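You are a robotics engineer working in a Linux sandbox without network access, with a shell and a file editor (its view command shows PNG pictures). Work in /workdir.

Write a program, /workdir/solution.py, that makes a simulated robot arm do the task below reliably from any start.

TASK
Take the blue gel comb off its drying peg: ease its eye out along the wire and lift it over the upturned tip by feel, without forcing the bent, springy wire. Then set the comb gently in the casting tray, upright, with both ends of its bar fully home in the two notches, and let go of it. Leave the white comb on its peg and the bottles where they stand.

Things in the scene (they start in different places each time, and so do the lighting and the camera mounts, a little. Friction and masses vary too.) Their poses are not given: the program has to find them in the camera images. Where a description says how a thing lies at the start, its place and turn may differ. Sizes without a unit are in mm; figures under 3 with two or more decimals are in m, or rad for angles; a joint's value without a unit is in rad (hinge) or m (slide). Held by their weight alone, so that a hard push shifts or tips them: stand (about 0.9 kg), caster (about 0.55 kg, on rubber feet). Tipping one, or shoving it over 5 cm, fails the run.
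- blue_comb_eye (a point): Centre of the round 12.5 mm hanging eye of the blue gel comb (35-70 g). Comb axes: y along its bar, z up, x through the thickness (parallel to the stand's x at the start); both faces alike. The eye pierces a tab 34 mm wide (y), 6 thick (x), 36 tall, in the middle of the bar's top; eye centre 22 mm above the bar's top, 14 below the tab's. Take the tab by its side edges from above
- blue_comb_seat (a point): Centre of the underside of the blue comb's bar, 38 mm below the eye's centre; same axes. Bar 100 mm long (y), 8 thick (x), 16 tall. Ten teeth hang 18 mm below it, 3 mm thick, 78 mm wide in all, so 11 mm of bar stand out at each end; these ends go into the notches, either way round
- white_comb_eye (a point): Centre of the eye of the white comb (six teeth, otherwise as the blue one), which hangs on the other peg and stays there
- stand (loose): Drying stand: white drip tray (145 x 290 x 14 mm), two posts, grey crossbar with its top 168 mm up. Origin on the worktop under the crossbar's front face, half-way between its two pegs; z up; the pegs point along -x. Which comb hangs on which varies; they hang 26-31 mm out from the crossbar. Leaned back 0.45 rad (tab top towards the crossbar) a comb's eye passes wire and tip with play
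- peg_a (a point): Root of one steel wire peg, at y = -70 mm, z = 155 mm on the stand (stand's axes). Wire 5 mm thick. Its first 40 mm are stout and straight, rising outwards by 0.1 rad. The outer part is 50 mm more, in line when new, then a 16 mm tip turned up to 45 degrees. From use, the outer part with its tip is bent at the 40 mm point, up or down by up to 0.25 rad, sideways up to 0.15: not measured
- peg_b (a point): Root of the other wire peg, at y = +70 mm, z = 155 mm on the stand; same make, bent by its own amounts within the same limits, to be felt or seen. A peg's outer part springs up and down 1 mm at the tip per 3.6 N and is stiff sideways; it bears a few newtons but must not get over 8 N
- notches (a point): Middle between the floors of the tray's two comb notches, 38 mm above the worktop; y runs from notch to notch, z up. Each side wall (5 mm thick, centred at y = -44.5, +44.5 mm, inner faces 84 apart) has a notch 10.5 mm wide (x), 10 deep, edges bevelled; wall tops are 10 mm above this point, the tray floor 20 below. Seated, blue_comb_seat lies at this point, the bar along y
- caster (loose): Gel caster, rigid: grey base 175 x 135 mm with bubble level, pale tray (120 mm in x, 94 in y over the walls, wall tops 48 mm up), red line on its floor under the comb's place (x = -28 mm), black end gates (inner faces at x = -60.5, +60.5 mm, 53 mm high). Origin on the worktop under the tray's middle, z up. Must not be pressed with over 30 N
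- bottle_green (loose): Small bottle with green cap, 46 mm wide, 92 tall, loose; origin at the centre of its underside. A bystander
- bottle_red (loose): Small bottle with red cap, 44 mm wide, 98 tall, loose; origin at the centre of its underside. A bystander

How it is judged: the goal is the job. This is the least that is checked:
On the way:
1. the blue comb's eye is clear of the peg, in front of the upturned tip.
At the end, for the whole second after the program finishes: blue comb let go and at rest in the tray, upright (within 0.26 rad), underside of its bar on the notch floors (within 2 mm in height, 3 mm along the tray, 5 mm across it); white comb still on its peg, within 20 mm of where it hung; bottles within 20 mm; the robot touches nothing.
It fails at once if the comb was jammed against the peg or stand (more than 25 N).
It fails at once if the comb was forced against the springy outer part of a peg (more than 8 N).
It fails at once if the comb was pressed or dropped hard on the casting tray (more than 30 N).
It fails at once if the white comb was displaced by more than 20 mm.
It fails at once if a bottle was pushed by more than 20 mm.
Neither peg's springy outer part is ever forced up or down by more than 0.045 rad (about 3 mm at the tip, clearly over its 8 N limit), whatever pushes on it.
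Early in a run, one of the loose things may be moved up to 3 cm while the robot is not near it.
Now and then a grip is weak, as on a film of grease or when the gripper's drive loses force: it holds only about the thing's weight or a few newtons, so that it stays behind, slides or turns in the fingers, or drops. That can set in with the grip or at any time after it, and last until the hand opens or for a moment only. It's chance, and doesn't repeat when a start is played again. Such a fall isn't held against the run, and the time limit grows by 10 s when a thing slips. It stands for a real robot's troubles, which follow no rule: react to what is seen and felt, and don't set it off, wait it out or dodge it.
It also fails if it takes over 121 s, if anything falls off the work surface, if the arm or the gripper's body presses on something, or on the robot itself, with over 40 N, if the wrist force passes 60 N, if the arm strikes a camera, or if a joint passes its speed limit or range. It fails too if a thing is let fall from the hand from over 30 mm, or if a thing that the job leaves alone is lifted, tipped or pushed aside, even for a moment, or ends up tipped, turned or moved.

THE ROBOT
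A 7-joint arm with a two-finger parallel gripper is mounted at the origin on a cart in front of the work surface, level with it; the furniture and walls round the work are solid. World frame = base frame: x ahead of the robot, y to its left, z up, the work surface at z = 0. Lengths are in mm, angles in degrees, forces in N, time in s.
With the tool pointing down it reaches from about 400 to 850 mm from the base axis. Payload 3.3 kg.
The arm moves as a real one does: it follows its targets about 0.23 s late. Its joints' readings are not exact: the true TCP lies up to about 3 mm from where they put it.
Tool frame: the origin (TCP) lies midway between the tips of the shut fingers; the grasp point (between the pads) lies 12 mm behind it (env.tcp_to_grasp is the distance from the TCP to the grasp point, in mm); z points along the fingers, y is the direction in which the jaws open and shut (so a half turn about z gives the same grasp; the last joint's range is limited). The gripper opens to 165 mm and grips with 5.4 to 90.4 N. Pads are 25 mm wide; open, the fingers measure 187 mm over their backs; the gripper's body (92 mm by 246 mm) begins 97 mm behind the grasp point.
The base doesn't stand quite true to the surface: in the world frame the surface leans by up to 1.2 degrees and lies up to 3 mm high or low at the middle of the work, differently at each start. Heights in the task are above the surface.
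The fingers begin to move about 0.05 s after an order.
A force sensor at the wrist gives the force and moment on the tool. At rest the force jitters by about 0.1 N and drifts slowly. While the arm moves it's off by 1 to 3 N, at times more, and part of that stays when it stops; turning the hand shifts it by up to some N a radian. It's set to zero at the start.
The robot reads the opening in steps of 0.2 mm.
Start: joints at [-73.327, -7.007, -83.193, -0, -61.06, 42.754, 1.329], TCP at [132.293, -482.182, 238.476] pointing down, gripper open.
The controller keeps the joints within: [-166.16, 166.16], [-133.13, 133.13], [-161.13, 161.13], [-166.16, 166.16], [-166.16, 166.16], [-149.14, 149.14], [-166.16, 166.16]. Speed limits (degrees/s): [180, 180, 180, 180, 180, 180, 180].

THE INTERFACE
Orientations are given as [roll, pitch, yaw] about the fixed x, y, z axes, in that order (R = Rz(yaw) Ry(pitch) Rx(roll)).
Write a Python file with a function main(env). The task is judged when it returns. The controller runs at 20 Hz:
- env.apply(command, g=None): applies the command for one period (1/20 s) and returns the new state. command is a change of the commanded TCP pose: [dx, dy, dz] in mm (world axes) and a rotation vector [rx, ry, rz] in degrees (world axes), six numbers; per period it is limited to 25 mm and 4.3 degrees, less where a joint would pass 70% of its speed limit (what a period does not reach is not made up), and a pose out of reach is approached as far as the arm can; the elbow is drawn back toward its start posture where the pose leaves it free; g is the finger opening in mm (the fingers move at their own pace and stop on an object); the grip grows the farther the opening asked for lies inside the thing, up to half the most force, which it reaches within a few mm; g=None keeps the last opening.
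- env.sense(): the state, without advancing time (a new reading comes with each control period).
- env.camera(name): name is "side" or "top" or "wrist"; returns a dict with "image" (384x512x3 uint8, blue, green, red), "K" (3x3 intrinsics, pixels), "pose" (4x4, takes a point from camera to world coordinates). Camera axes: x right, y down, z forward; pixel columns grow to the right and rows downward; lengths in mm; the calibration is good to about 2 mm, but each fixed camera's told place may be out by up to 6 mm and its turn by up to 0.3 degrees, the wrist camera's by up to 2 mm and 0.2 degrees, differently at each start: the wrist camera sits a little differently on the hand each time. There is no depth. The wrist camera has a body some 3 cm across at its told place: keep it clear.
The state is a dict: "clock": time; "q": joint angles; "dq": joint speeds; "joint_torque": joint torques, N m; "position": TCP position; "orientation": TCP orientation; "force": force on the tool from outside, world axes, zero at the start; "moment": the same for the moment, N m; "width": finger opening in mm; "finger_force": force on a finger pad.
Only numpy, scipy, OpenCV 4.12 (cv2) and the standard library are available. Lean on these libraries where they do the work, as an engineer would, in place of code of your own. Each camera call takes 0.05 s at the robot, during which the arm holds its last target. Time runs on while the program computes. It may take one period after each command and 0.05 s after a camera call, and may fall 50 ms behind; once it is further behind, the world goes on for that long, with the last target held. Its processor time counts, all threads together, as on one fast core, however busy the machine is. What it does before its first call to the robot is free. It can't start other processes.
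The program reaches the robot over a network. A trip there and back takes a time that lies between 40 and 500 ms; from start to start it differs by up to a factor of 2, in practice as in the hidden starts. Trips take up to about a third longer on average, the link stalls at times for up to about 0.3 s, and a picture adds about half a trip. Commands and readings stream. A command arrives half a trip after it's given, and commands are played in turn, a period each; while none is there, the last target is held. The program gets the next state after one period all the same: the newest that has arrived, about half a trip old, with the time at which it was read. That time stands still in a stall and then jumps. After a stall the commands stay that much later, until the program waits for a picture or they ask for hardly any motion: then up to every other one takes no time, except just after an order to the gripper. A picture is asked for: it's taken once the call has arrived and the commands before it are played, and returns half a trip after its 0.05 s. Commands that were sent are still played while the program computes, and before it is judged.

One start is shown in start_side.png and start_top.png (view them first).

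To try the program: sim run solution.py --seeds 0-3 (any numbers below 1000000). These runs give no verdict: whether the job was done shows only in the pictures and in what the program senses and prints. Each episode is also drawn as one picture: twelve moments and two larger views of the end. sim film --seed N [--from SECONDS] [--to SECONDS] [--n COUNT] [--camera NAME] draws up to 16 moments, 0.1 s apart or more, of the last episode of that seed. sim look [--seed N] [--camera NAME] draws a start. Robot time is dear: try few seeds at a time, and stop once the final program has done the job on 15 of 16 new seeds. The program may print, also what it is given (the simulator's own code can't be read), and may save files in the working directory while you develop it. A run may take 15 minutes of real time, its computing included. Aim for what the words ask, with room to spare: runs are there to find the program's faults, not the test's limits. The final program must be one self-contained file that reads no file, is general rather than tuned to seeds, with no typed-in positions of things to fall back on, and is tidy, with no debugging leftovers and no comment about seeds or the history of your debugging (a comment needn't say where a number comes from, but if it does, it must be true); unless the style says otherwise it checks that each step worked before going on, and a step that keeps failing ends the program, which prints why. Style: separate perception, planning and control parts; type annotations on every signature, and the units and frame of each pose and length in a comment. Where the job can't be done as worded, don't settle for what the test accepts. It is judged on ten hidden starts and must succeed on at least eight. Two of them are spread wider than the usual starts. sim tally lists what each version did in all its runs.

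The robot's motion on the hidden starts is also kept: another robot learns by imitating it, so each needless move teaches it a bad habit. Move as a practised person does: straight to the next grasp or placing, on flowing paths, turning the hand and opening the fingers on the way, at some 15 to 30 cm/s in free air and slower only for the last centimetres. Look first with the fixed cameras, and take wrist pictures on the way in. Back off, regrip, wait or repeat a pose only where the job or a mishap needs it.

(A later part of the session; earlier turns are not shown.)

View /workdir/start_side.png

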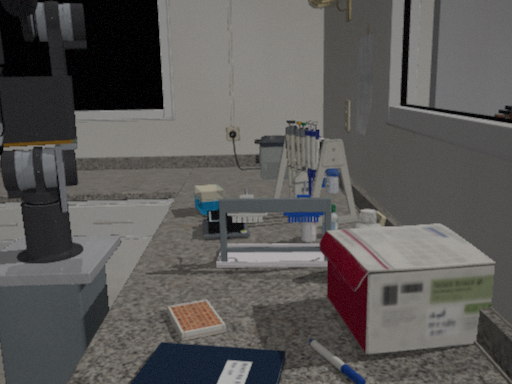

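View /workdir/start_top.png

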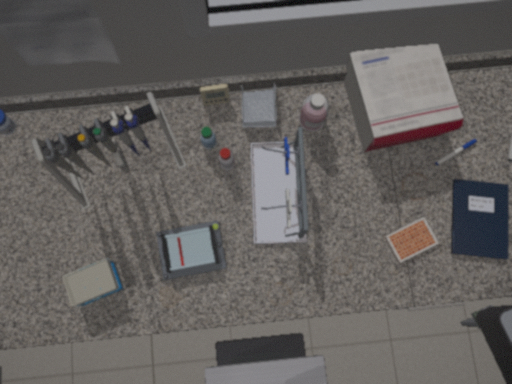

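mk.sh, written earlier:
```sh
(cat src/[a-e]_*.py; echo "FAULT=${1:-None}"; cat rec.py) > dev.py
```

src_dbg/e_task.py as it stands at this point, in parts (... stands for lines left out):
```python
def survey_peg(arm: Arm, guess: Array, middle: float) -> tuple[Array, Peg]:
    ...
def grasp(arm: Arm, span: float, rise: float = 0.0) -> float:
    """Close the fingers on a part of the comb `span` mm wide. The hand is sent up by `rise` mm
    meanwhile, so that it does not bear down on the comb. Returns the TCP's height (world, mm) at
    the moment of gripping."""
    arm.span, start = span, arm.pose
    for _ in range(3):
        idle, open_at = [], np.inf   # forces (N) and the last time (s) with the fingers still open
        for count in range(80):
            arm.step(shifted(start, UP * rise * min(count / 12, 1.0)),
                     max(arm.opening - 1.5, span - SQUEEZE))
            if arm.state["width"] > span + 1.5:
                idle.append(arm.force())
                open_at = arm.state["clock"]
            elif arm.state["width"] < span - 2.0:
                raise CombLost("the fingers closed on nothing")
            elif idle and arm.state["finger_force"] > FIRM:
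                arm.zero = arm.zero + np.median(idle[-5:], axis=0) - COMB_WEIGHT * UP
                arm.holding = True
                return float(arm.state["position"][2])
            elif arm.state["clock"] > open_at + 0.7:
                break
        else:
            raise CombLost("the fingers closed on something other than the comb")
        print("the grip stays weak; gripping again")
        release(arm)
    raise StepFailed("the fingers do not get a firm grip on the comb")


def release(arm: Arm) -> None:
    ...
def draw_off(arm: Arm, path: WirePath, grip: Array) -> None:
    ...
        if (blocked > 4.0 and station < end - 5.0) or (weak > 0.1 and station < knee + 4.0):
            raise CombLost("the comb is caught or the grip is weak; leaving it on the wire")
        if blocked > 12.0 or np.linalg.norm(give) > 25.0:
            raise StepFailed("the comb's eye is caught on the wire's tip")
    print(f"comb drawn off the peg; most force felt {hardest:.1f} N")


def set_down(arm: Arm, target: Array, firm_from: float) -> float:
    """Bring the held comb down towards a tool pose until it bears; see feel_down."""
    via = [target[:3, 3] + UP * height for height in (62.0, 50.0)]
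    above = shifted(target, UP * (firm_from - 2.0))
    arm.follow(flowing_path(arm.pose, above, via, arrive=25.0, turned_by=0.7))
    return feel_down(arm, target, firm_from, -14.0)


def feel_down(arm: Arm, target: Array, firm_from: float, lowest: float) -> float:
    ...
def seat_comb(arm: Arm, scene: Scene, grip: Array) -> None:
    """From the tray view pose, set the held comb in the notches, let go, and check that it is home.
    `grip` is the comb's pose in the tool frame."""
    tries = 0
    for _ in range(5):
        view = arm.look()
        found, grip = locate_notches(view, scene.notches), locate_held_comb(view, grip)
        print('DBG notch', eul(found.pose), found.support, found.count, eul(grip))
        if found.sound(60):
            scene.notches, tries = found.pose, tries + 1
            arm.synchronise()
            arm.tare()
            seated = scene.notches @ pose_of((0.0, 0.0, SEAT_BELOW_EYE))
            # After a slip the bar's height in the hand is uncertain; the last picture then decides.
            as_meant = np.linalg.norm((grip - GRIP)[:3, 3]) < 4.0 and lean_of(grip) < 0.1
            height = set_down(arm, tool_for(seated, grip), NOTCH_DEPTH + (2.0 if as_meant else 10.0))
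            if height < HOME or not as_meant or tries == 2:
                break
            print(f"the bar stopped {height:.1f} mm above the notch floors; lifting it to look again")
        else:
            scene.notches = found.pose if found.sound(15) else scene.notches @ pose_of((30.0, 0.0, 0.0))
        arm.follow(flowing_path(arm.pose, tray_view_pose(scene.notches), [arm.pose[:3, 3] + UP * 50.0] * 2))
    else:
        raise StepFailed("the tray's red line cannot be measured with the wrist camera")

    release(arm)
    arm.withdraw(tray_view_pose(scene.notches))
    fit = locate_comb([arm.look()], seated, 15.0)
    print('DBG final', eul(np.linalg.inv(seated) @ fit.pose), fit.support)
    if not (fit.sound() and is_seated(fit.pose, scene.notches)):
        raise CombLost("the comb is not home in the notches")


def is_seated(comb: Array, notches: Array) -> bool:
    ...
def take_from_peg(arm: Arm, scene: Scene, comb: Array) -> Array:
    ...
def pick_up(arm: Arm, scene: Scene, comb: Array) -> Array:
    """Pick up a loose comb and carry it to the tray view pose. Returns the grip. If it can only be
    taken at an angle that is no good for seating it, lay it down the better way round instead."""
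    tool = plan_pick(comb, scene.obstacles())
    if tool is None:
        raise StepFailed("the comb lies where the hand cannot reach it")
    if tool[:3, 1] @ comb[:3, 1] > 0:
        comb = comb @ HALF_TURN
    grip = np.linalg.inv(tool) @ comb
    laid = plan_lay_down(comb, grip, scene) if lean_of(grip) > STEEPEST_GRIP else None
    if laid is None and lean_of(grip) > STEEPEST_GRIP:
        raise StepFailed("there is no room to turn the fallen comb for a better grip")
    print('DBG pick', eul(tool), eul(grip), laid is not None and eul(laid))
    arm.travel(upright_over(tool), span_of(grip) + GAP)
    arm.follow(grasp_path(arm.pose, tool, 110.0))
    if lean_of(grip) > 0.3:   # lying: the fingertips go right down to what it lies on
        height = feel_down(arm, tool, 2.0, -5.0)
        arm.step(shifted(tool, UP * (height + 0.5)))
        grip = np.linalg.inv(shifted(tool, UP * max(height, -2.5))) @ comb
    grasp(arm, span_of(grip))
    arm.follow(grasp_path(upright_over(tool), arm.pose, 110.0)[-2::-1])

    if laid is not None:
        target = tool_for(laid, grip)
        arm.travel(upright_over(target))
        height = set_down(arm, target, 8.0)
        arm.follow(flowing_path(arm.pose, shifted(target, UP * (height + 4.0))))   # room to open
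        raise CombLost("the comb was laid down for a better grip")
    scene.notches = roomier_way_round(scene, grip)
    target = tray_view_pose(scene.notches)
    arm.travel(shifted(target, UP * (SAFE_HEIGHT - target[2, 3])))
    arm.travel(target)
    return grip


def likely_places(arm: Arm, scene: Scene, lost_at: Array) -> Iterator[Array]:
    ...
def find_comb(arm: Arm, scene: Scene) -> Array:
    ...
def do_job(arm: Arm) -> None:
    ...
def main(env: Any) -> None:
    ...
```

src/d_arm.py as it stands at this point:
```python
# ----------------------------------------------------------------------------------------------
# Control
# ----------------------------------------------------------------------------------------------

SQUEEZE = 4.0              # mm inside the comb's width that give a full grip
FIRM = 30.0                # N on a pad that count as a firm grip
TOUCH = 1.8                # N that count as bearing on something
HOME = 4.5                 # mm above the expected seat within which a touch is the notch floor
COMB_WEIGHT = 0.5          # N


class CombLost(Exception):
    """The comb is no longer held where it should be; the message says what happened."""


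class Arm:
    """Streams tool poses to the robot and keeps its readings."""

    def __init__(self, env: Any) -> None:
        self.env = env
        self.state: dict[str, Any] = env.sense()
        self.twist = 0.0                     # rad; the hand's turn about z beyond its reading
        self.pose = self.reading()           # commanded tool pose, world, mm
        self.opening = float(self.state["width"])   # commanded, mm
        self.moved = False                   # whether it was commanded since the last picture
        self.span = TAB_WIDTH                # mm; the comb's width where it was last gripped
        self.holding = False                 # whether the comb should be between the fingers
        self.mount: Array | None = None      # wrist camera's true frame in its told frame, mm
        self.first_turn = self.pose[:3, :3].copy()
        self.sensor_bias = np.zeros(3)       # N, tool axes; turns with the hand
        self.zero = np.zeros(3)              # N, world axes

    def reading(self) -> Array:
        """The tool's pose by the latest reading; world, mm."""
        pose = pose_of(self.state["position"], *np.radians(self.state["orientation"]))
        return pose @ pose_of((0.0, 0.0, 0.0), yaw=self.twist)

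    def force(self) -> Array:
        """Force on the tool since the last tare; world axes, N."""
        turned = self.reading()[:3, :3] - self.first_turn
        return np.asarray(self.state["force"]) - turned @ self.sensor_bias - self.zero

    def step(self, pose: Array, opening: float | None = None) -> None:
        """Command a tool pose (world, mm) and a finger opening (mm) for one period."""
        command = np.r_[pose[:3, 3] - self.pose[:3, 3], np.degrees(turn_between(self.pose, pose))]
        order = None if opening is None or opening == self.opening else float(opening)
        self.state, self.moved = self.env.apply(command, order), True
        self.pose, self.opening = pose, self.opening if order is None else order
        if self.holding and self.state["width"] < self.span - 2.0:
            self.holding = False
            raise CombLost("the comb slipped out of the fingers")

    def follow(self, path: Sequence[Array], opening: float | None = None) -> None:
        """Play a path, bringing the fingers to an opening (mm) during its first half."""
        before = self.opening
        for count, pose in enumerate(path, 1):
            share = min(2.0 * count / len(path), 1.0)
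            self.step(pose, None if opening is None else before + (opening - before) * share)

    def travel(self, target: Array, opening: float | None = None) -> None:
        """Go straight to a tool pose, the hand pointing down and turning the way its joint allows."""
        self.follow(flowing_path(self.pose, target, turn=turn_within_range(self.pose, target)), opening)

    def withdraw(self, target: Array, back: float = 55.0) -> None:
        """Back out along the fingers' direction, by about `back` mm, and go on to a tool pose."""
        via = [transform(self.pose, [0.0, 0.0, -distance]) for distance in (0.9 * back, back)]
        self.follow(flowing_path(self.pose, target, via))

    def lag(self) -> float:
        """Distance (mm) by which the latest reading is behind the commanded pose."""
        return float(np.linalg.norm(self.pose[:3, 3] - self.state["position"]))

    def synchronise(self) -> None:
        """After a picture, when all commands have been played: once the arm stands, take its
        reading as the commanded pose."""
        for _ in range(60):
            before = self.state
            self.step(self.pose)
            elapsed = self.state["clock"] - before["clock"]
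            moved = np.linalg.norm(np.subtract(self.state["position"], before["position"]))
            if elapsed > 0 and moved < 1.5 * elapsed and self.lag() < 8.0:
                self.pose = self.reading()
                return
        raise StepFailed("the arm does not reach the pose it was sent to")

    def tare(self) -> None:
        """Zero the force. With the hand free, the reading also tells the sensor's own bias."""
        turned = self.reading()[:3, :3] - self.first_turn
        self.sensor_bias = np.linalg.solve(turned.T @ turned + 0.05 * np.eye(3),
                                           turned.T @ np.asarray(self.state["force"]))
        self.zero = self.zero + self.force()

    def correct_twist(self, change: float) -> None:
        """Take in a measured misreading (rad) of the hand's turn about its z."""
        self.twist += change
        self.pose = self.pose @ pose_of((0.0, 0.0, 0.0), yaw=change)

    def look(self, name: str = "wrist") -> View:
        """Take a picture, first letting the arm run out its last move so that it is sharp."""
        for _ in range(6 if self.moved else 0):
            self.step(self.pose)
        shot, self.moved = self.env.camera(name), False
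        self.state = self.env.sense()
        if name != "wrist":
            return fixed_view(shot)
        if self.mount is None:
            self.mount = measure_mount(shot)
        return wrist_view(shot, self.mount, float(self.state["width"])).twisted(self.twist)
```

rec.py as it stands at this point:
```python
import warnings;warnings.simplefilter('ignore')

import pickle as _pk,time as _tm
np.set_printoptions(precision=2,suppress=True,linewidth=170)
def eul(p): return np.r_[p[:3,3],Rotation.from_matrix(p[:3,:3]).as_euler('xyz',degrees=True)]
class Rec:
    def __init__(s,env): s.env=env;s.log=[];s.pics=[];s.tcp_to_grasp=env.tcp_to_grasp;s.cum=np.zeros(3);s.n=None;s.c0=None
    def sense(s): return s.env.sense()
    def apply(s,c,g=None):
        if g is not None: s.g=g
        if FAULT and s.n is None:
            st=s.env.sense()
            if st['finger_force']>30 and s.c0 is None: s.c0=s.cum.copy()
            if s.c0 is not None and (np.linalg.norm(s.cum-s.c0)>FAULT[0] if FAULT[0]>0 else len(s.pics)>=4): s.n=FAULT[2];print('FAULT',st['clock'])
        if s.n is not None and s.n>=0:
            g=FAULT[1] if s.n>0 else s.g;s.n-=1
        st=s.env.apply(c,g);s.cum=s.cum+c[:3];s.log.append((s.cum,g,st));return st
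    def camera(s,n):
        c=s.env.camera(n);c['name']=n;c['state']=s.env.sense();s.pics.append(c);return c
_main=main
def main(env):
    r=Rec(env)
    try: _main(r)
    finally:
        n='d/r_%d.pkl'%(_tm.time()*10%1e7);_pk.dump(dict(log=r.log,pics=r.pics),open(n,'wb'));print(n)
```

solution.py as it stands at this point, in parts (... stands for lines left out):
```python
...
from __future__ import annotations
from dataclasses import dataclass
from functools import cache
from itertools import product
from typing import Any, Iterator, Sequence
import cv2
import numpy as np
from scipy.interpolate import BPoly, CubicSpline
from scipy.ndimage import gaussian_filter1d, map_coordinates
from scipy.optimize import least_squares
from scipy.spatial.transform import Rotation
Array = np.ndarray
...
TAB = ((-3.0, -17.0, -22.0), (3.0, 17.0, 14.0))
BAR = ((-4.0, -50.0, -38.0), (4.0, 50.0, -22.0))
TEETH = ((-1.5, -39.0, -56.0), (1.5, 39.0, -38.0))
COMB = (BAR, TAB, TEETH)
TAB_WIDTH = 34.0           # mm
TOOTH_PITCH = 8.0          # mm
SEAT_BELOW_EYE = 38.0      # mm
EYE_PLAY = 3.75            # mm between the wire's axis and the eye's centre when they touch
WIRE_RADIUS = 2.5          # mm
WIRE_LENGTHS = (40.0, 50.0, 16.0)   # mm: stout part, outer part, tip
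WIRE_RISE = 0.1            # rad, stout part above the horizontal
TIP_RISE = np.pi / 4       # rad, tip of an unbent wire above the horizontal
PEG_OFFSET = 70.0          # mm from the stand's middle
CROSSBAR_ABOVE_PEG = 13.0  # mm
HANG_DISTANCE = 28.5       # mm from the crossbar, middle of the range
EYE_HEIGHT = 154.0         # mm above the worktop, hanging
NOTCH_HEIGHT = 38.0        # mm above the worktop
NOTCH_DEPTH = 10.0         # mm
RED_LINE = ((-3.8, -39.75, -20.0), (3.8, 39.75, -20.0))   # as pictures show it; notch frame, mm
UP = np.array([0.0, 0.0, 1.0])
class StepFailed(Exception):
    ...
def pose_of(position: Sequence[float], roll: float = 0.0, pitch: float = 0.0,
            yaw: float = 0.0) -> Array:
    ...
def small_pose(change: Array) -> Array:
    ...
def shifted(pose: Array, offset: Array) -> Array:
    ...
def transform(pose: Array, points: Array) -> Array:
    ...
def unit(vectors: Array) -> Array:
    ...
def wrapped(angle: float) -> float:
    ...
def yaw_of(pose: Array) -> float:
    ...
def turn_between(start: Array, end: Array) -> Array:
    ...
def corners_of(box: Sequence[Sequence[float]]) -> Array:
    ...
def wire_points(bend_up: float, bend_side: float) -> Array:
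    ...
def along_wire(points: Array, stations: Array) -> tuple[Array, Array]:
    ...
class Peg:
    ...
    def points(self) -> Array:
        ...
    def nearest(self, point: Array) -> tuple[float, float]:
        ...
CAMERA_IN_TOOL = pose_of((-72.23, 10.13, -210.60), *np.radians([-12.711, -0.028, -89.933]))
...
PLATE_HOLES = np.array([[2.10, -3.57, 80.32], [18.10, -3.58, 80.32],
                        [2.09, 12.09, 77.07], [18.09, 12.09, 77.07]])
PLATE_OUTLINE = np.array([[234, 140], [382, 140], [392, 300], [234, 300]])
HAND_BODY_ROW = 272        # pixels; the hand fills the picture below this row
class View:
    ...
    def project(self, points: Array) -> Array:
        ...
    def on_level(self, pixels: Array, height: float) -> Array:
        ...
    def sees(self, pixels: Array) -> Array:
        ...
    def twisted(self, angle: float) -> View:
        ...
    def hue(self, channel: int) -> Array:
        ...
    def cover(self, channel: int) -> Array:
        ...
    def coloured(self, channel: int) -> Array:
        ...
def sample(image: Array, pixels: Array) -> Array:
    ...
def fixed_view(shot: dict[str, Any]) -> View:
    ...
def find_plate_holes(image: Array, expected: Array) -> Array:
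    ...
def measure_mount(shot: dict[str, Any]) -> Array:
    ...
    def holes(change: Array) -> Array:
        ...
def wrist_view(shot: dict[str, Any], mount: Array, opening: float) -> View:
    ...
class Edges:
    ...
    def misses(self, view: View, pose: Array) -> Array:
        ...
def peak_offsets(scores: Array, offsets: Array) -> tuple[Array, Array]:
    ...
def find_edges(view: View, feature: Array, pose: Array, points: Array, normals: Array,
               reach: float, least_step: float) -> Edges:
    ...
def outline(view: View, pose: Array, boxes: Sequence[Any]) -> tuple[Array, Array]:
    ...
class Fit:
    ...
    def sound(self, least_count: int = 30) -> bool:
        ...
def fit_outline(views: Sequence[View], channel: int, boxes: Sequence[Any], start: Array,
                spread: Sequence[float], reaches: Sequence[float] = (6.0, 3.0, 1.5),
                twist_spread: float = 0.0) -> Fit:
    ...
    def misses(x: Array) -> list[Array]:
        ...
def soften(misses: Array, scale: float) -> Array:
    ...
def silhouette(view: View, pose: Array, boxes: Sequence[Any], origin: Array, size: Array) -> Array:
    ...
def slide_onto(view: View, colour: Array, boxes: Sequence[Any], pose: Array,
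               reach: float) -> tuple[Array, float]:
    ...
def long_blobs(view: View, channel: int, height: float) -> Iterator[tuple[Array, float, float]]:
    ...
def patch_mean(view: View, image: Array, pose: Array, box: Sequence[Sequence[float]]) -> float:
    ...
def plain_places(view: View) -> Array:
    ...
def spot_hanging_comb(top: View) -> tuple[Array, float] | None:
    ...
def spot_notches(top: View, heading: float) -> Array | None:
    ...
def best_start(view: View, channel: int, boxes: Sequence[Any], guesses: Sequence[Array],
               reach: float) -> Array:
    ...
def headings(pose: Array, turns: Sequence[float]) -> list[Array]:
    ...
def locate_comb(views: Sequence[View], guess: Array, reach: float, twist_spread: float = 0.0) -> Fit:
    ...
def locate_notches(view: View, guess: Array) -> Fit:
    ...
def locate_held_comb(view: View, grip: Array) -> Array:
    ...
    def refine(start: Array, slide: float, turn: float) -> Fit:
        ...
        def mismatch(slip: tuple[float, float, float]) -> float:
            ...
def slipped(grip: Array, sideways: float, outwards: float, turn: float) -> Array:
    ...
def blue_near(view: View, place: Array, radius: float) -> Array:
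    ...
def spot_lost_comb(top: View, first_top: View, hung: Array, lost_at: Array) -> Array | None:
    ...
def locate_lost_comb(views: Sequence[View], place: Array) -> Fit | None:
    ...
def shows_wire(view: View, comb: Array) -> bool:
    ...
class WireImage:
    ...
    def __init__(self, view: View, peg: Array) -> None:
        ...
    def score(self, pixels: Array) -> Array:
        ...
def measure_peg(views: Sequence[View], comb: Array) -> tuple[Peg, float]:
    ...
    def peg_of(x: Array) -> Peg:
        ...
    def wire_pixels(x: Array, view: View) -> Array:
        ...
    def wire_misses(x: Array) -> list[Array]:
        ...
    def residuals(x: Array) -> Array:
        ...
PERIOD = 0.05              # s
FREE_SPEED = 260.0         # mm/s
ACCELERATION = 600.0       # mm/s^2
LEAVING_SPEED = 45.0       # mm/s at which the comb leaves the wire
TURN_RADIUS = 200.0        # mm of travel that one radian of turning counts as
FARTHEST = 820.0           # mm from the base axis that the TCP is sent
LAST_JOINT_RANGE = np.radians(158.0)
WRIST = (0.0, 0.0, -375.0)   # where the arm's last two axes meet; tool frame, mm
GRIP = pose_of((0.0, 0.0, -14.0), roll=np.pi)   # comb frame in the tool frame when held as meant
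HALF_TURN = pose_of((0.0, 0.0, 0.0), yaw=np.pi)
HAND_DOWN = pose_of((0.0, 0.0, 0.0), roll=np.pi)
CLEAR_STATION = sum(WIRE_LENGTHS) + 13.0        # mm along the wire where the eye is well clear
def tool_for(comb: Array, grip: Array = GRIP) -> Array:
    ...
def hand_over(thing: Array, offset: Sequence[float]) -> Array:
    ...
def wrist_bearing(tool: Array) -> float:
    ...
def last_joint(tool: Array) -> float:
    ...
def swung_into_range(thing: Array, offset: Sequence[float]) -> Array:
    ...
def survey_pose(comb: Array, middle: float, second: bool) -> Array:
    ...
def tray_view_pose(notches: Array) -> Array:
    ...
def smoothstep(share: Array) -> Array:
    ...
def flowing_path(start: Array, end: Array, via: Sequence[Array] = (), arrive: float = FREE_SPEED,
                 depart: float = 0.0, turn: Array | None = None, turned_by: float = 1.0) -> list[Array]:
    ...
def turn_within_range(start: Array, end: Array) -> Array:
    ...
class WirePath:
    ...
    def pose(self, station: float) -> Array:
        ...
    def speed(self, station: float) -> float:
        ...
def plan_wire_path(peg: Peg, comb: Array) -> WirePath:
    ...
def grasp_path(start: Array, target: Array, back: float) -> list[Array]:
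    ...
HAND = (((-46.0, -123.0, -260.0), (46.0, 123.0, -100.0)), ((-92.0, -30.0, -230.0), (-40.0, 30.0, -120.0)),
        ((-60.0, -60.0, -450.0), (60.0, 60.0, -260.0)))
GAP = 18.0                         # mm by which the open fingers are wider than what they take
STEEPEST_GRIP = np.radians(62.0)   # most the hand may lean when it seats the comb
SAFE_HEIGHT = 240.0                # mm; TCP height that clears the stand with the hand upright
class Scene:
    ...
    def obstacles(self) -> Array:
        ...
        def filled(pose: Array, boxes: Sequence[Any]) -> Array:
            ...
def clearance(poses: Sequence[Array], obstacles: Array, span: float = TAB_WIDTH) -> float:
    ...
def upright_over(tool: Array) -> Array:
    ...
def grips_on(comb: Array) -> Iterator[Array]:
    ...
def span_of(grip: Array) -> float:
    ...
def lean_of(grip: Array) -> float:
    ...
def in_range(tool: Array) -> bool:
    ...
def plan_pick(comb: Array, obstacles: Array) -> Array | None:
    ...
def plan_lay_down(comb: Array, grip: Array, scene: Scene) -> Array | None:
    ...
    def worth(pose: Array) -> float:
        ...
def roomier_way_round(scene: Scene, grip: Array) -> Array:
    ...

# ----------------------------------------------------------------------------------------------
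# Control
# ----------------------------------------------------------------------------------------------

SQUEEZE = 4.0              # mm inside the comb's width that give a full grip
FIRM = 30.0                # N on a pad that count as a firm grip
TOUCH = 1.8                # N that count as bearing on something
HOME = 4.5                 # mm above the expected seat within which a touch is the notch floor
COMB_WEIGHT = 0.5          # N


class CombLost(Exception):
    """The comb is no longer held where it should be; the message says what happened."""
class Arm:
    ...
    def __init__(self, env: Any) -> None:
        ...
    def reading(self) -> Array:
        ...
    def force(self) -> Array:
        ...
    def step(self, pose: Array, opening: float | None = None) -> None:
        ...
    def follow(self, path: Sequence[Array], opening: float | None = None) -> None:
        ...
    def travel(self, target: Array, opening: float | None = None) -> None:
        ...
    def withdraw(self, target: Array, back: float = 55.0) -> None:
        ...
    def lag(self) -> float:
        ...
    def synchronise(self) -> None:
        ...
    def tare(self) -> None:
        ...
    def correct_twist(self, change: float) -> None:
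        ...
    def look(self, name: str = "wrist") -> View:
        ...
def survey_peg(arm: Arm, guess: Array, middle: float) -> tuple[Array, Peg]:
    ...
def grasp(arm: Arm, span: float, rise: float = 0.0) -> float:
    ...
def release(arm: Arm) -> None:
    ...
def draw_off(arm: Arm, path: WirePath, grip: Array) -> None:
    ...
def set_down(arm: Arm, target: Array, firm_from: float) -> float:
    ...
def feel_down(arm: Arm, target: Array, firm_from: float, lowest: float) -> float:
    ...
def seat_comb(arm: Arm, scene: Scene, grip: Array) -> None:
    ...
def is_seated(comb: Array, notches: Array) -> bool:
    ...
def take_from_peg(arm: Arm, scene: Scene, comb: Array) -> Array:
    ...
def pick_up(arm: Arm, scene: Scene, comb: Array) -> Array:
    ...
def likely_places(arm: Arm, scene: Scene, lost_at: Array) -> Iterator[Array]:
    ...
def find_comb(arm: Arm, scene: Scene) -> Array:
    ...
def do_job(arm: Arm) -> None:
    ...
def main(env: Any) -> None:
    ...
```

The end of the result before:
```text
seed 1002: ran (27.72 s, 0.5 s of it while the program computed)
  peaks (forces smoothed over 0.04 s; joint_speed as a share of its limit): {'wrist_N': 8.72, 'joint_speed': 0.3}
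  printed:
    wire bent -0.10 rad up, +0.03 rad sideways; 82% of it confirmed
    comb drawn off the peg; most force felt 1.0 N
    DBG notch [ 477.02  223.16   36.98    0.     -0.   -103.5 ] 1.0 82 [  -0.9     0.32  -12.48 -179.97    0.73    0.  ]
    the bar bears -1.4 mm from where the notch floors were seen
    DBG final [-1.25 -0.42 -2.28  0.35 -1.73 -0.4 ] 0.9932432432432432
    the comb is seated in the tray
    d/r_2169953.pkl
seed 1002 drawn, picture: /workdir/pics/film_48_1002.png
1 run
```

```bash
cd /workdir; python3 - <<'E'
import pickle,numpy as np
np.set_printoptions(precision=2,suppress=True,linewidth=170)
for n in ['d/r_2169953.pkl']:
    d=pickle.load(open(n,'rb'))
    t0=d['pics'][3]['state']['clock']
    for c,g,s in d['log'][::2]:
        if t0+1.8<s['clock']<t0+7.5: print(round(s['clock'],2),c,np.array(s['position']),np.array(s['force']),np.array(s['moment']),round(s['width'],1))
E
```

```text
19.51 [ 344.71  704.59 -158.04] [466.89 202.61 116.85] [-2.45  2.14  0.39] [ 0.02  0.01 -0.01] 33.4
19.57 [ 344.72  704.6  -160.52] [470.52 209.41 112.86] [-0.9   2.64 -0.83] [ 0.04 -0.09 -0.  ] 33.4
19.71 [ 344.73  704.61 -163.  ] [473.83 218.89 101.97] [-1.55  2.12 -1.3 ] [0.01 0.01 0.01] 33.4
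19.75 [ 344.73  704.61 -165.48] [474.93 220.18  99.47] [-1.82  2.27  0.01] [ 0.01  0.01 -0.  ] 33.4
19.85 [ 344.73  704.61 -166.68] [477.08 222.07  93.14] [-2.31  1.83 -0.6 ] [ 0.01  0.01 -0.  ] 33.4
20.01 [ 344.73  704.61 -167.24] [476.5  221.85  86.09] [-1.82  1.91 -0.22] [-0.    0.    0.02] 33.4
20.02 [ 344.73  704.61 -167.49] [476.3 221.7  85.5] [-2.59  1.78 -0.32] [-0.05  0.11 -0.  ] 33.4
20.02 [ 344.73  704.61 -167.6 ] [476.3 221.7  85.5] [-2.59  1.78 -0.32] [-0.05  0.11 -0.  ] 33.4
20.3 [ 344.73  704.61 -167.65] [477.52 220.98  77.77] [-1.44  1.75 -0.33] [-0.01  0.03  0.  ] 33.4
20.34 [ 344.73  704.61 -167.67] [477.45 221.21  76.72] [-1.38  1.71 -0.98] [-0.01  0.   -0.01] 33.4
20.51 [ 344.73  704.61 -167.68] [477.12 221.82  73.59] [-1.6   1.71 -1.01] [-0.03  0.01  0.  ] 33.4
20.55 [ 344.73  704.61 -168.21] [477.1  221.97  73.19] [-1.43  2.   -0.6 ] [-0.02  0.02  0.  ] 33.4
20.7 [ 344.73  704.61 -168.77] [477.07 222.34  72.07] [-1.7   1.81 -0.29] [-0.02  0.02  0.  ] 33.4
20.78 [ 344.73  704.61 -169.59] [477.03 222.41  71.57] [-1.72  1.72 -0.58] [-0.01  0.01  0.01] 33.4
20.91 [ 344.73  704.61 -170.23] [477.   222.45  71.11] [-1.64  1.93 -0.57] [-0.02  0.02  0.  ] 33.4
21.01 [ 344.73  704.61 -170.72] [477.02 222.46  70.93] [-1.54  1.69 -0.55] [-0.03  0.03 -0.  ] 33.4
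21.1 [ 344.73  704.61 -171.05] [477.04 222.47  70.68] [-1.74  1.68 -0.33] [-0.03  0.01  0.  ] 33.4
21.21 [ 344.73  704.61 -171.36] [477.02 222.46  70.25] [-1.79  1.64 -0.28] [-0.02  0.02  0.01] 33.4
21.28 [ 344.73  704.61 -171.75] [477.02 222.46  69.91] [-1.81  1.61 -0.26] [-0.03  0.02 -0.  ] 33.4
21.38 [ 344.73  704.61 -172.12] [477.02 222.46  69.34] [-2.1   1.74 -0.07] [-0.02  0.02  0.  ] 33.4
21.5 [ 344.73  704.61 -172.68] [477.   222.45  68.62] [-1.87  1.77 -0.12] [-0.03  0.02  0.01] 33.4
21.6 [ 344.73  704.61 -173.26] [477.   222.45  68.05] [-1.78  1.84 -0.25] [-0.03  0.02 -0.  ] 33.4
21.7 [ 344.73  704.61 -173.82] [476.99 222.46  67.59] [-1.55  1.53 -0.37] [-0.02  0.01 -0.  ] 33.4
21.78 [ 344.73  704.61 -174.28] [476.98 222.5   67.27] [-1.69  1.53 -0.16] [-0.03  0.01  0.01] 33.4
21.91 [ 344.73  704.61 -174.61] [476.99 222.51  66.8 ] [-1.6   1.43 -0.05] [-0.02  0.02  0.  ] 33.4
22.01 [ 344.73  704.61 -174.86] [477.   222.51  66.39] [-1.79  1.34 -0.2 ] [-0.02  0.01 -0.  ] 33.4
22.11 [ 344.73  704.61 -175.09] [476.99 222.5   65.89] [-1.74  1.31 -0.22] [-0.02  0.02 -0.  ] 33.4
22.21 [ 344.73  704.61 -175.32] [476.98 222.5   65.34] [-1.91  1.38 -0.33] [-0.01  0.01  0.  ] 33.4
22.28 [ 344.73  704.61 -175.57] [476.98 222.5   64.94] [-1.88  1.46 -0.71] [-0.02  0.01  0.01] 33.4
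22.41 [ 344.73  704.61 -175.77] [476.97 222.5   64.37] [-1.69  1.8  -0.43] [-0.02  0.02  0.01] 33.4
22.48 [ 344.73  704.61 -176.08] [476.98 222.49  64.1 ] [-1.78  1.6  -0.34] [-0.02  0.01  0.  ] 33.4
22.57 [ 344.73  704.61 -176.33] [476.98 222.5   63.84] [-1.82  1.67 -0.58] [-0.02  0.03 -0.01] 33.4
22.7 [ 344.73  704.61 -176.63] [476.99 222.5   63.49] [-1.88  1.72 -0.49] [-0.02  0.02 -0.  ] 33.4
22.81 [ 344.73  704.61 -176.93] [476.99 222.5   63.23] [-1.74  1.6  -0.54] [-0.02  0.01  0.01] 33.4
22.88 [ 344.73  704.61 -177.18] [476.99 222.5   63.05] [-1.85  1.72 -0.44] [-0.02  0.02  0.01] 33.4
23.0 [ 344.73  704.61 -177.43] [476.99 222.5   62.76] [-2.    1.64 -0.6 ] [-0.02  0.02  0.01] 33.4
23.11 [ 344.73  704.61 -177.69] [476.99 222.5   62.48] [-1.98  1.47 -0.54] [-0.02  0.03 -0.01] 33.4
23.21 [ 344.73  704.61 -177.96] [476.99 222.5   62.2 ] [-1.92  1.66 -0.3 ] [-0.01  0.02 -0.01] 33.4
23.31 [ 344.73  704.61 -178.24] [476.98 222.5   61.93] [-1.63  1.7  -0.29] [-0.01  0.01 -0.01] 33.4
23.41 [ 344.73  704.61 -178.51] [476.99 222.49  61.66] [-1.84  1.75 -0.37] [-0.02  0.01  0.  ] 33.4
23.5 [ 344.73  704.61 -178.78] [476.99 222.49  61.43] [-1.82  1.54 -0.24] [-0.03  0.02  0.01] 33.4
23.6 [ 344.73  704.61 -179.02] [477.   222.5   61.27] [-2.23  1.74  0.75] [-0.02  0.06  0.  ] 33.4
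23.69 [ 344.73  704.61 -179.19] [477.06 222.54  61.21] [-2.13  1.72  1.46] [-0.02  0.06 -0.02] 33.4
23.79 [ 344.73  704.61 -178.87] [477.16 222.6   61.11] [-2.76  1.62  3.02] [-0.05  0.11 -0.01] 33.4
23.9 [ 344.72  704.61 -178.5 ] [477.15 222.63  61.01] [-3.28  1.53  4.76] [-0.12  0.15 -0.02] 33.4
23.99 [ 344.72  704.61 -178.5 ] [477.14 222.67  60.92] [-3.76  1.3   6.64] [-0.16  0.21 -0.03] 33.4
24.07 [ 344.72  704.61 -178.5 ] [477.14 222.7   60.89] [-3.9   1.39  7.52] [-0.19  0.25 -0.06] 33.4
24.21 [ 344.72  704.61 -178.5 ] [477.15 222.72  60.86] [-4.28  1.33  8.65] [-0.23  0.31 -0.04] 33.4
24.31 [ 344.72  704.61 -178.5 ] [477.15 222.73  60.86] [-4.26  1.34  8.76] [-0.22  0.32 -0.05] 33.4
24.41 [ 344.72  704.58 -175.8 ] [477.19 222.77  60.77] [-3.15  2.15  2.66] [ 0.03  0.22 -0.  ] 34.1
24.51 [ 344.69  704.45 -167.74] [477.07 222.6   59.65] [-2.07  1.76 -0.08] [-0.02  0.03  0.  ] 37.8
24.6 [ 344.55  703.85 -154.32] [476.96 222.54  59.43] [-1.99  1.74 -0.03] [ 0.    0.02 -0.  ] 42.3
24.68 [ 343.51  699.58 -136.16] [476.98 222.49  59.43] [-1.99  1.8  -0.16] [-0.02  0.02 -0.  ] 46.3
24.8 [ 339.24  682.17 -122.91] [476.98 222.5   59.43] [-1.91  1.9  -0.05] [-0.01  0.02  0.01] 51.2
24.91 [ 334.89  664.45 -118.4 ] [476.88 222.44  59.44] [-1.41  1.76  0.15] [-0.01 -0.02 -0.  ] 51.9
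25.01 [ 331.73  651.57 -116.21] [475.6  221.84  60.74] [-2.29  1.54 -1.45] [-0.02  0.03 -0.  ] 51.9
25.11 [ 329.82  643.82 -115.06] [475.41 221.76  68.07] [-1.85  1.8  -1.53] [-0.01  0.01  0.  ] 51.9
```

```bash
cd /workdir; sed -i 's/^TOUCH = 1.8                # N that count as bearing on something/TOUCH = 3.0                # N that count as bearing on something, above the sensor'"'"'s usual error/' src/d_arm.py; grep -n "^TOUCH" src/d_arm.py; cat src/[a-e]_*.py > solution.py; sim run solution.py --seeds 1004-1007
```

```text
7:TOUCH = 3.0                # N that count as bearing on something, above the sensor's usual error
seed 1004: ran (26.27 s, 0.77 s of it while the program computed)
  peaks (forces smoothed over 0.04 s; joint_speed as a share of its limit): {'wrist_N': 8.02, 'joint_speed': 0.33}
  printed:
    wire bent +0.08 rad up, +0.11 rad sideways; 54% of it confirmed
    comb drawn off the peg; most force felt 1.1 N
    the bar bears -0.2 mm from where the notch floors were seen
    the comb is seated in the tray
seed 1005: ran (28.67 s, 0.57 s of it while the program computed)
  peaks (forces smoothed over 0.04 s; joint_speed as a share of its limit): {'wrist_N': 10.73, 'joint_speed': 0.33}
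  printed:
    wire bent +0.27 rad up, -0.00 rad sideways; 87% of it confirmed
    comb drawn off the peg; most force felt 1.1 N
    the bar bears -0.3 mm from where the notch floors were seen
    the comb is seated in the tray
seed 1006: ran (29.71 s, 0.47 s of it while the program computed)
  peaks (forces smoothed over 0.04 s; joint_speed as a share of its limit): {'wrist_N': 9.5, 'joint_speed': 0.42}
  printed:
    wire bent +0.02 rad up, +0.07 rad sideways; 95% of it confirmed
    comb drawn off the peg; most force felt 0.7 N
    the bar bears -1.0 mm from where the notch floors were seen
    the comb is seated in the tray
seed 1007: ran (27.28 s, 0.47 s of it while the program computed)
  peaks (forces smoothed over 0.04 s; joint_speed as a share of its limit): {'wrist_N': 8.51, 'joint_speed': 0.39}
  printed:
    wire bent +0.05 rad up, +0.01 rad sideways; 92% of it confirmed
    comb drawn off the peg; most force felt 0.9 N
    the bar bears -1.3 mm from where the notch floors were seen
    the comb is seated in the tray
seed 1004 drawn, picture: /workdir/pics/film_52_1004.png
seed 1005 drawn, picture: /workdir/pics/film_52_1005.png
seed 1006 drawn, picture: /workdir/pics/film_52_1006.png
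seed 1007 drawn, picture: /workdir/pics/film_52_1007.png
4 run
```

```bash
cd /workdir; sim run solution.py --seeds 1008-1011; cat > ends.py <<'E'
import sys,glob,cv2,numpy as np
t=[]
for s in sys.argv[1:]:
    f=max(glob.glob(f'pics/film_*_{s}.png'),key=lambda n:int(n.split('_')[1]))
    im=cv2.imread(f)[675:]
    x=np.hstack([im[0:260,170:470],cv2.resize(im[60:400,780:1120],(260,260),interpolation=cv2.INTER_AREA)])
    cv2.putText(x,s,(4,250),0,0.7,(0,255,255),2);t.append(x)
cv2.imwrite('e.png',np.vstack([np.hstack(t[i:i+2]) for i in range(0,len(t),2)]))
E
python3 ends.py $(seq 1004 1011)
```

```text
seed 1008: ran (29.84 s, 0.56 s of it while the program computed)
  peaks (forces smoothed over 0.04 s; joint_speed as a share of its limit): {'wrist_N': 8.88, 'joint_speed': 0.34}
  printed:
    wire bent -0.16 rad up, -0.12 rad sideways; 87% of it confirmed
    comb drawn off the peg; most force felt 0.9 N
    the bar bears +0.7 mm from where the notch floors were seen
    the comb is seated in the tray
seed 1009: ran (28.62 s, 0.6 s of it while the program computed)
  peaks (forces smoothed over 0.04 s; joint_speed as a share of its limit): {'wrist_N': 10.32, 'joint_speed': 0.35}
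  printed:
    wire bent +0.08 rad up, -0.01 rad sideways; 72% of it confirmed
    comb drawn off the peg; most force felt 1.0 N
    the bar bears -0.5 mm from where the notch floors were seen
    the comb is seated in the tray
seed 1010: ran (28.37 s, 0.44 s of it while the program computed)
  peaks (forces smoothed over 0.04 s; joint_speed as a share of its limit): {'wrist_N': 9.08, 'joint_speed': 0.31}
  printed:
    wire bent -0.18 rad up, +0.11 rad sideways; 87% of it confirmed
    comb drawn off the peg; most force felt 0.7 N
    the bar bears -0.3 mm from where the notch floors were seen
    the comb is seated in the tray
seed 1011: ran (33.77 s, 0.46 s of it while the program computed)
  peaks (forces smoothed over 0.04 s; joint_speed as a share of its limit): {'wrist_N': 26.92, 'joint_speed': 0.31}
  printed:
    wire bent +0.28 rad up, +0.01 rad sideways; 85% of it confirmed
    comb drawn off the peg; most force felt 0.8 N
    the bar bears -10.9 mm from where the notch floors were seen
    the comb is seated in the tray
seed 1008 drawn, picture: /workdir/pics/film_56_1008.png
seed 1009 drawn, picture: /workdir/pics/film_56_1009.png
seed 1010 drawn, picture: /workdir/pics/film_56_1010.png
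seed 1011 drawn, picture: /workdir/pics/film_56_1011.png
4 run
```

View /workdir/e.png

```bash
cd /workdir; sim tally | tail -2; sim film --seed 1011 --from 16.5 --to 32 --n 16 --camera wrist
```

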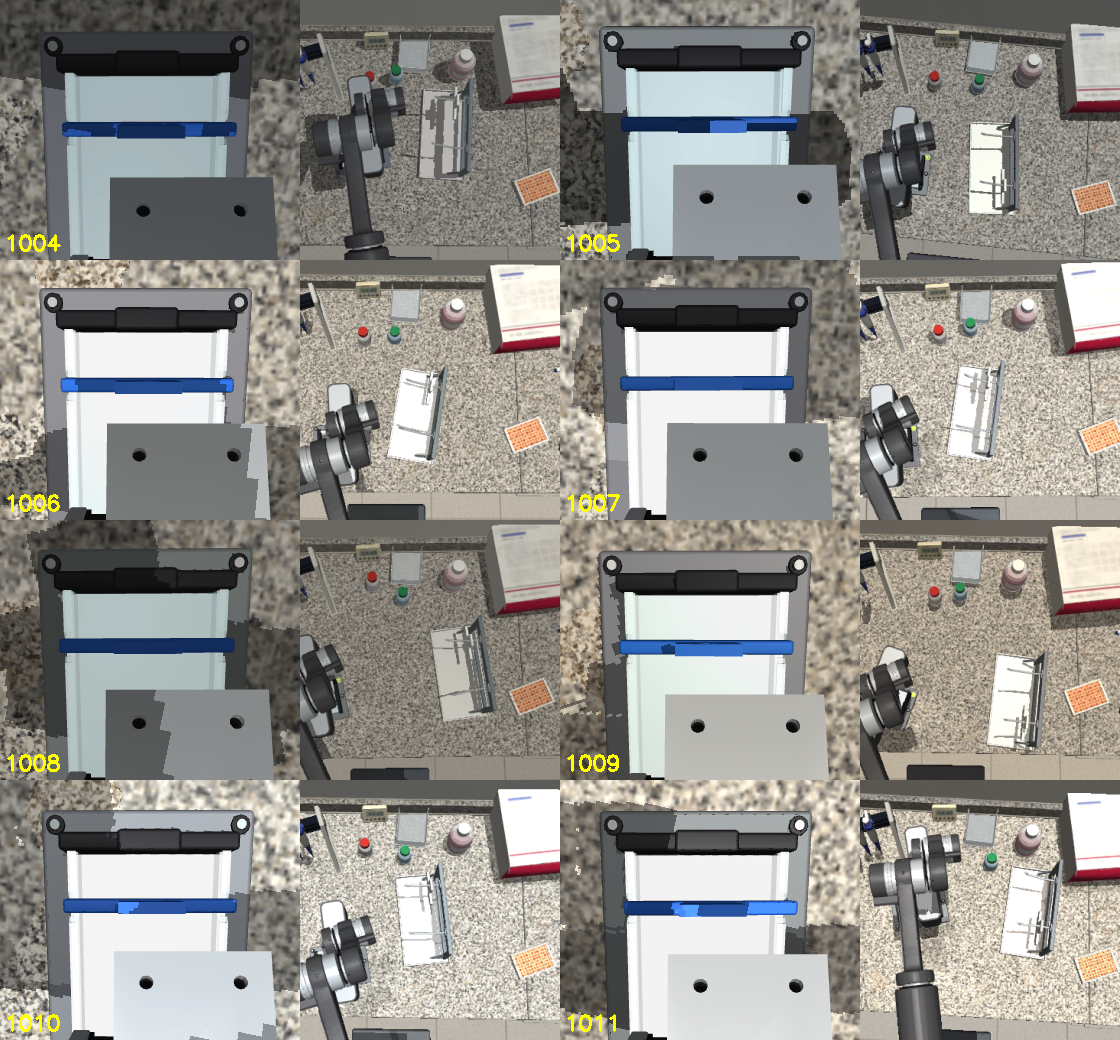

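```text
version 23, dev.py: 1 runs, on seeds 1002; peak wrist force 9 N, highest fall 0 mm, largest shift of a thing to be left alone 0 mm
version 24, solution.py as it stands: 8 runs, on seeds 1004-1011; peak wrist force 27 N, highest fall 0 mm, largest shift of a thing to be left alone 0 mm
picture: /workdir/pics/part_3_1011.png
```

View /workdir/pics/part_3_1011.png

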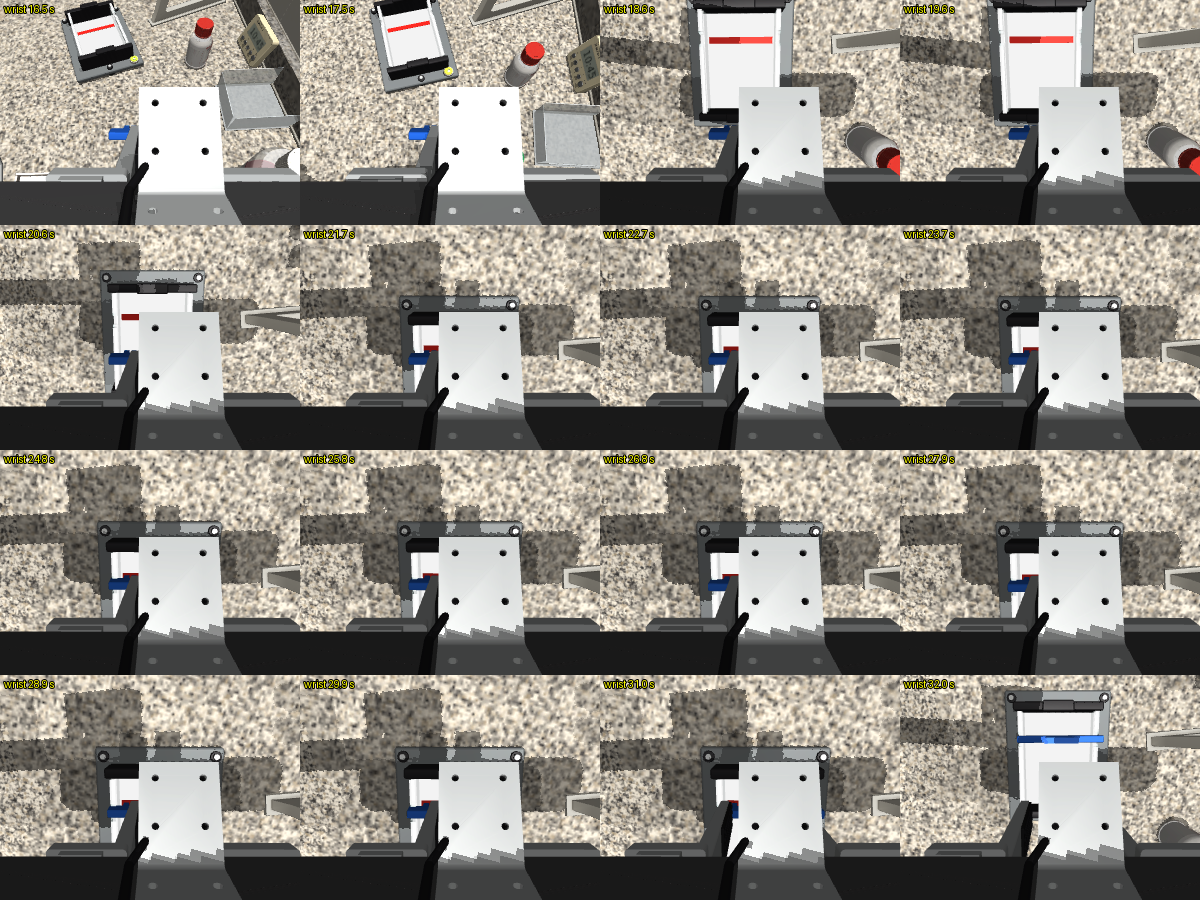

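```bash
cd /workdir; python3 - <<'E'
def sub(f,a,b):
    s=open(f).read(); assert s.count(a)==1,(f,a,s.count(a)); open(f,'w').write(s.replace(a,b))
E='src/e_task.py'
sub(E,'''def set_down(arm: Arm, target: Array, firm_from: float) -> float:''','''def ease_off(arm: Arm) -> None:
    """Raise the hand a little, so that the fingertips do not scrape along anything as they open."""
    arm.follow([shifted(arm.pose, UP * min(rise, 4.0)) for rise in range(1, 9)])


def set_down(arm: Arm, target: Array, firm_from: float, lowest: float) -> float:''')
sub(E,"return feel_down(arm, target, firm_from, -14.0)","return feel_down(arm, target, firm_from, lowest)")
sub(E,'''            height = set_down(arm, tool_for(seated, grip), NOTCH_DEPTH + (2.0 if as_meant else 10.0))
            print(f"the bar bears {height:+.1f} mm from where the notch floors were seen")
''','''            heights = (NOTCH_DEPTH + 2.0, -6.5) if as_meant else (NOTCH_DEPTH + 10.0, -14.0)
            height = set_down(arm, tool_for(seated, grip), *heights)
            print(f"comb lowered to {height:+.1f} mm from where the notch floors were seen")
''')
sub(E,'''    release(arm)
    arm.withdraw(tray_view_pose(scene.notches))
''','''    if height < -HOME or not as_meant:   # a weak grip lets the fingertips slide down to the bar
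        ease_off(arm)
    release(arm)
    arm.withdraw(tray_view_pose(scene.notches))
''')
sub(E,'''        height = set_down(arm, target, 8.0)
        arm.follow(flowing_path(arm.pose, shifted(target, UP * (height + 4.0))))   # room to open
''','''        set_down(arm, target, 8.0, -14.0)
        ease_off(arm)
''')
sub('src/d_arm.py',"# mm above the expected seat within which","# mm from the expected seat within which")
E
sh mk.sh; python3 - <<'E'
s=open('/workdir/dev.py').read()
s=s.replace("+ 2.0, -6.5)","+ 2.0, -14.0)")
s=s.replace("        st=s.env.apply(c,g);","        if len(s.pics)==4 and s.g<34 and s.env.sense()['position'][2]<72: g=34.6\n        elif len(s.pics)==4 and g is not None and g<34.6 and s.env.sense()['position'][2]<72: g=34.6\n        st=s.env.apply(c,g);")
open('/workdir/dev.py','w').write(s)
E
sim run dev.py --seeds 1011; python3 - <<'E'
import pickle,numpy as np,glob,os
np.set_printoptions(precision=2,suppress=True,linewidth=170)
d=pickle.load(open(max(glob.glob('/workdir/d/r_*.pkl'),key=os.path.getmtime),'rb'))
for c,g,s in d['log'][-60:-10]: print(round(s['clock'],2),c[2].round(2),g,np.array(s['position']),np.array(s['force']),round(s['width'],1))
E
```

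```text
seed 1011: ran (34.29 s, 0.49 s of it while the program computed)
  peaks (forces smoothed over 0.04 s; joint_speed as a share of its limit): {'wrist_N': 14.88, 'joint_speed': 0.31}
  printed:
    wire bent +0.28 rad up, +0.01 rad sideways; 85% of it confirmed
    comb drawn off the peg; most force felt 0.9 N
    comb lowered to -10.8 mm from where the notch floors were seen
    the comb is seated in the tray
    d/r_2172551.pkl
seed 1011 drawn, picture: /workdir/pics/film_57_1011.png
1 run
28.98 -183.97 34.6 [583.26 157.13  56.13] [-0.38 -0.33 -0.13] 34.5
29.03 -184.07 34.6 [583.26 157.13  56.  ] [-0.46 -0.41 -0.08] 34.5
29.08 -184.19 34.6 [583.25 157.13  55.86] [-0.4  -0.41 -0.2 ] 34.5
29.13 -184.31 34.6 [583.24 157.12  55.74] [-0.31 -0.58 -0.04] 34.5
29.18 -184.43 34.6 [583.25 157.13  55.63] [-0.41 -0.7   0.05] 34.5
29.23 -184.54 34.6 [583.25 157.13  55.53] [-0.46 -0.48 -0.1 ] 34.5
29.31 -184.65 34.6 [583.26 157.13  55.38] [-0.34 -0.44 -0.23] 34.5
29.36 -184.78 34.6 [583.26 157.13  55.27] [-0.51 -0.56 -0.22] 34.5
29.39 -184.9 34.6 [583.26 157.13  55.19] [-0.51 -0.35 -0.22] 34.5
29.44 -185.01 34.6 [583.27 157.13  55.11] [-0.55 -0.37  0.59] 34.5
29.49 -185.1 34.6 [583.27 157.13  55.11] [-0.55 -0.46  0.83] 34.5
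29.52 -185.17 34.6 [583.27 157.13  55.1 ] [-0.47 -0.34  0.94] 34.5
29.57 -185.22 34.6 [583.27 157.13  55.08] [-0.6  -0.45  1.35] 34.5
29.62 -185.25 34.6 [583.27 157.13  55.07] [-0.64 -0.35  1.57] 34.5
29.68 -185.28 34.6 [583.27 157.13  55.05] [-0.68 -0.29  2.09] 34.5
29.73 -185.31 34.6 [583.28 157.13  55.02] [-0.7  -0.21  2.84] 34.5
29.75 -185.33 34.6 [583.28 157.13  55.  ] [-0.79 -0.21  3.29] 34.5
29.77 -184.93 34.6 [583.28 157.13  55.  ] [-0.73 -0.18  3.5 ] 34.5
29.82 -184.65 34.6 [583.28 157.13  54.97] [-0.83 -0.15  4.21] 34.5
29.87 -184.48 34.6 [583.28 157.13  54.95] [-0.94 -0.2   4.99] 34.5
29.93 -183.48 34.6 [583.29 157.13  54.91] [-0.9  -0.18  5.8 ] 34.5
29.98 -182.48 34.6 [583.29 157.13  54.9 ] [-0.95 -0.2   6.06] 34.5
30.11 -181.48 34.6 [583.3  157.13  54.88] [-1.04 -0.12  6.9 ] 34.5
30.16 -180.48 34.6 [583.3  157.13  54.87] [-1.11 -0.28  7.04] 34.5
30.21 -180.48 34.6 [583.3  157.13  54.86] [-1.24 -0.2   7.25] 34.5
30.26 -180.48 34.6 [583.31 157.13  54.85] [-1.31 -0.2   7.55] 34.5
30.31 -180.48 34.6 [583.31 157.14  54.85] [-1.27 -0.22  7.57] 34.5
30.36 -180.48 34.6 [583.31 157.14  54.85] [-1.39 -0.23  7.64] 34.5
30.39 -180.48 34.6 [583.31 157.14  54.85] [-1.38 -0.31  7.65] 34.5
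30.44 -180.48 37.0 [583.31 157.14  54.85] [-1.26 -0.27  7.66] 34.5
30.49 -180.48 39.5 [583.31 157.14  54.85] [-1.42 -0.23  7.74] 34.5
30.51 -180.48 42.0 [583.31 157.14  54.85] [-1.46 -0.23  7.63] 34.5
30.55 -180.48 44.5 [583.31 157.14  54.84] [-1.34 -0.25  7.58] 34.5
30.6 -180.48 47.0 [583.31 157.14  54.85] [-1.26 -0.39  7.72] 34.5
30.69 -180.48 49.5 [583.29 157.13  54.85] [-0.9  -0.2   7.49] 34.5
30.74 -180.48 52.0 [583.29 157.13  54.86] [-0.99 -0.07  7.25] 34.5
30.77 -179.77 None [583.29 157.13  54.88] [-0.87 -0.22  6.76] 34.5
30.82 -177.7 None [583.29 157.13  54.91] [-0.88 -0.2   5.84] 34.5
30.88 -174.23 None [583.28 157.13  54.93] [-0.88 -0.08  5.51] 34.5
30.92 -169.37 None [583.28 157.13  54.94] [-0.78 -0.23  5.16] 34.5
30.92 -163.12 None [583.28 157.13  54.94] [-0.78 -0.23  5.16] 34.5
31.06 -155.49 None [581.01 156.5   55.  ] [-3.45 -0.23  8.07] 40.2
31.11 -146.56 None [580.47 156.33  55.02] [-3.66 -0.53  8.77] 42.5
31.16 -136.82 None [580.46 156.32  55.05] [-3.24 -0.58  8.34] 45.1
31.21 -128.24 None [579.56 156.11  55.06] [-5.64 -0.88 11.43] 47.5
31.26 -122.72 None [578.99 155.91  55.08] [-5.99 -1.54 12.13] 48.6
31.29 -119.25 None [578.82 155.89  55.09] [-6.37 -1.27 11.94] 49.1
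31.34 -116.78 None [578.41 155.75  55.13] [-7.32 -1.56 12.84] 50.3
31.39 -114.92 None [577.92 155.63  55.17] [-7.98 -1.43 13.04] 51.2
31.43 -113.48 None [577.82 155.59  55.22] [-7.6  -1.62 12.15] 51.7
```

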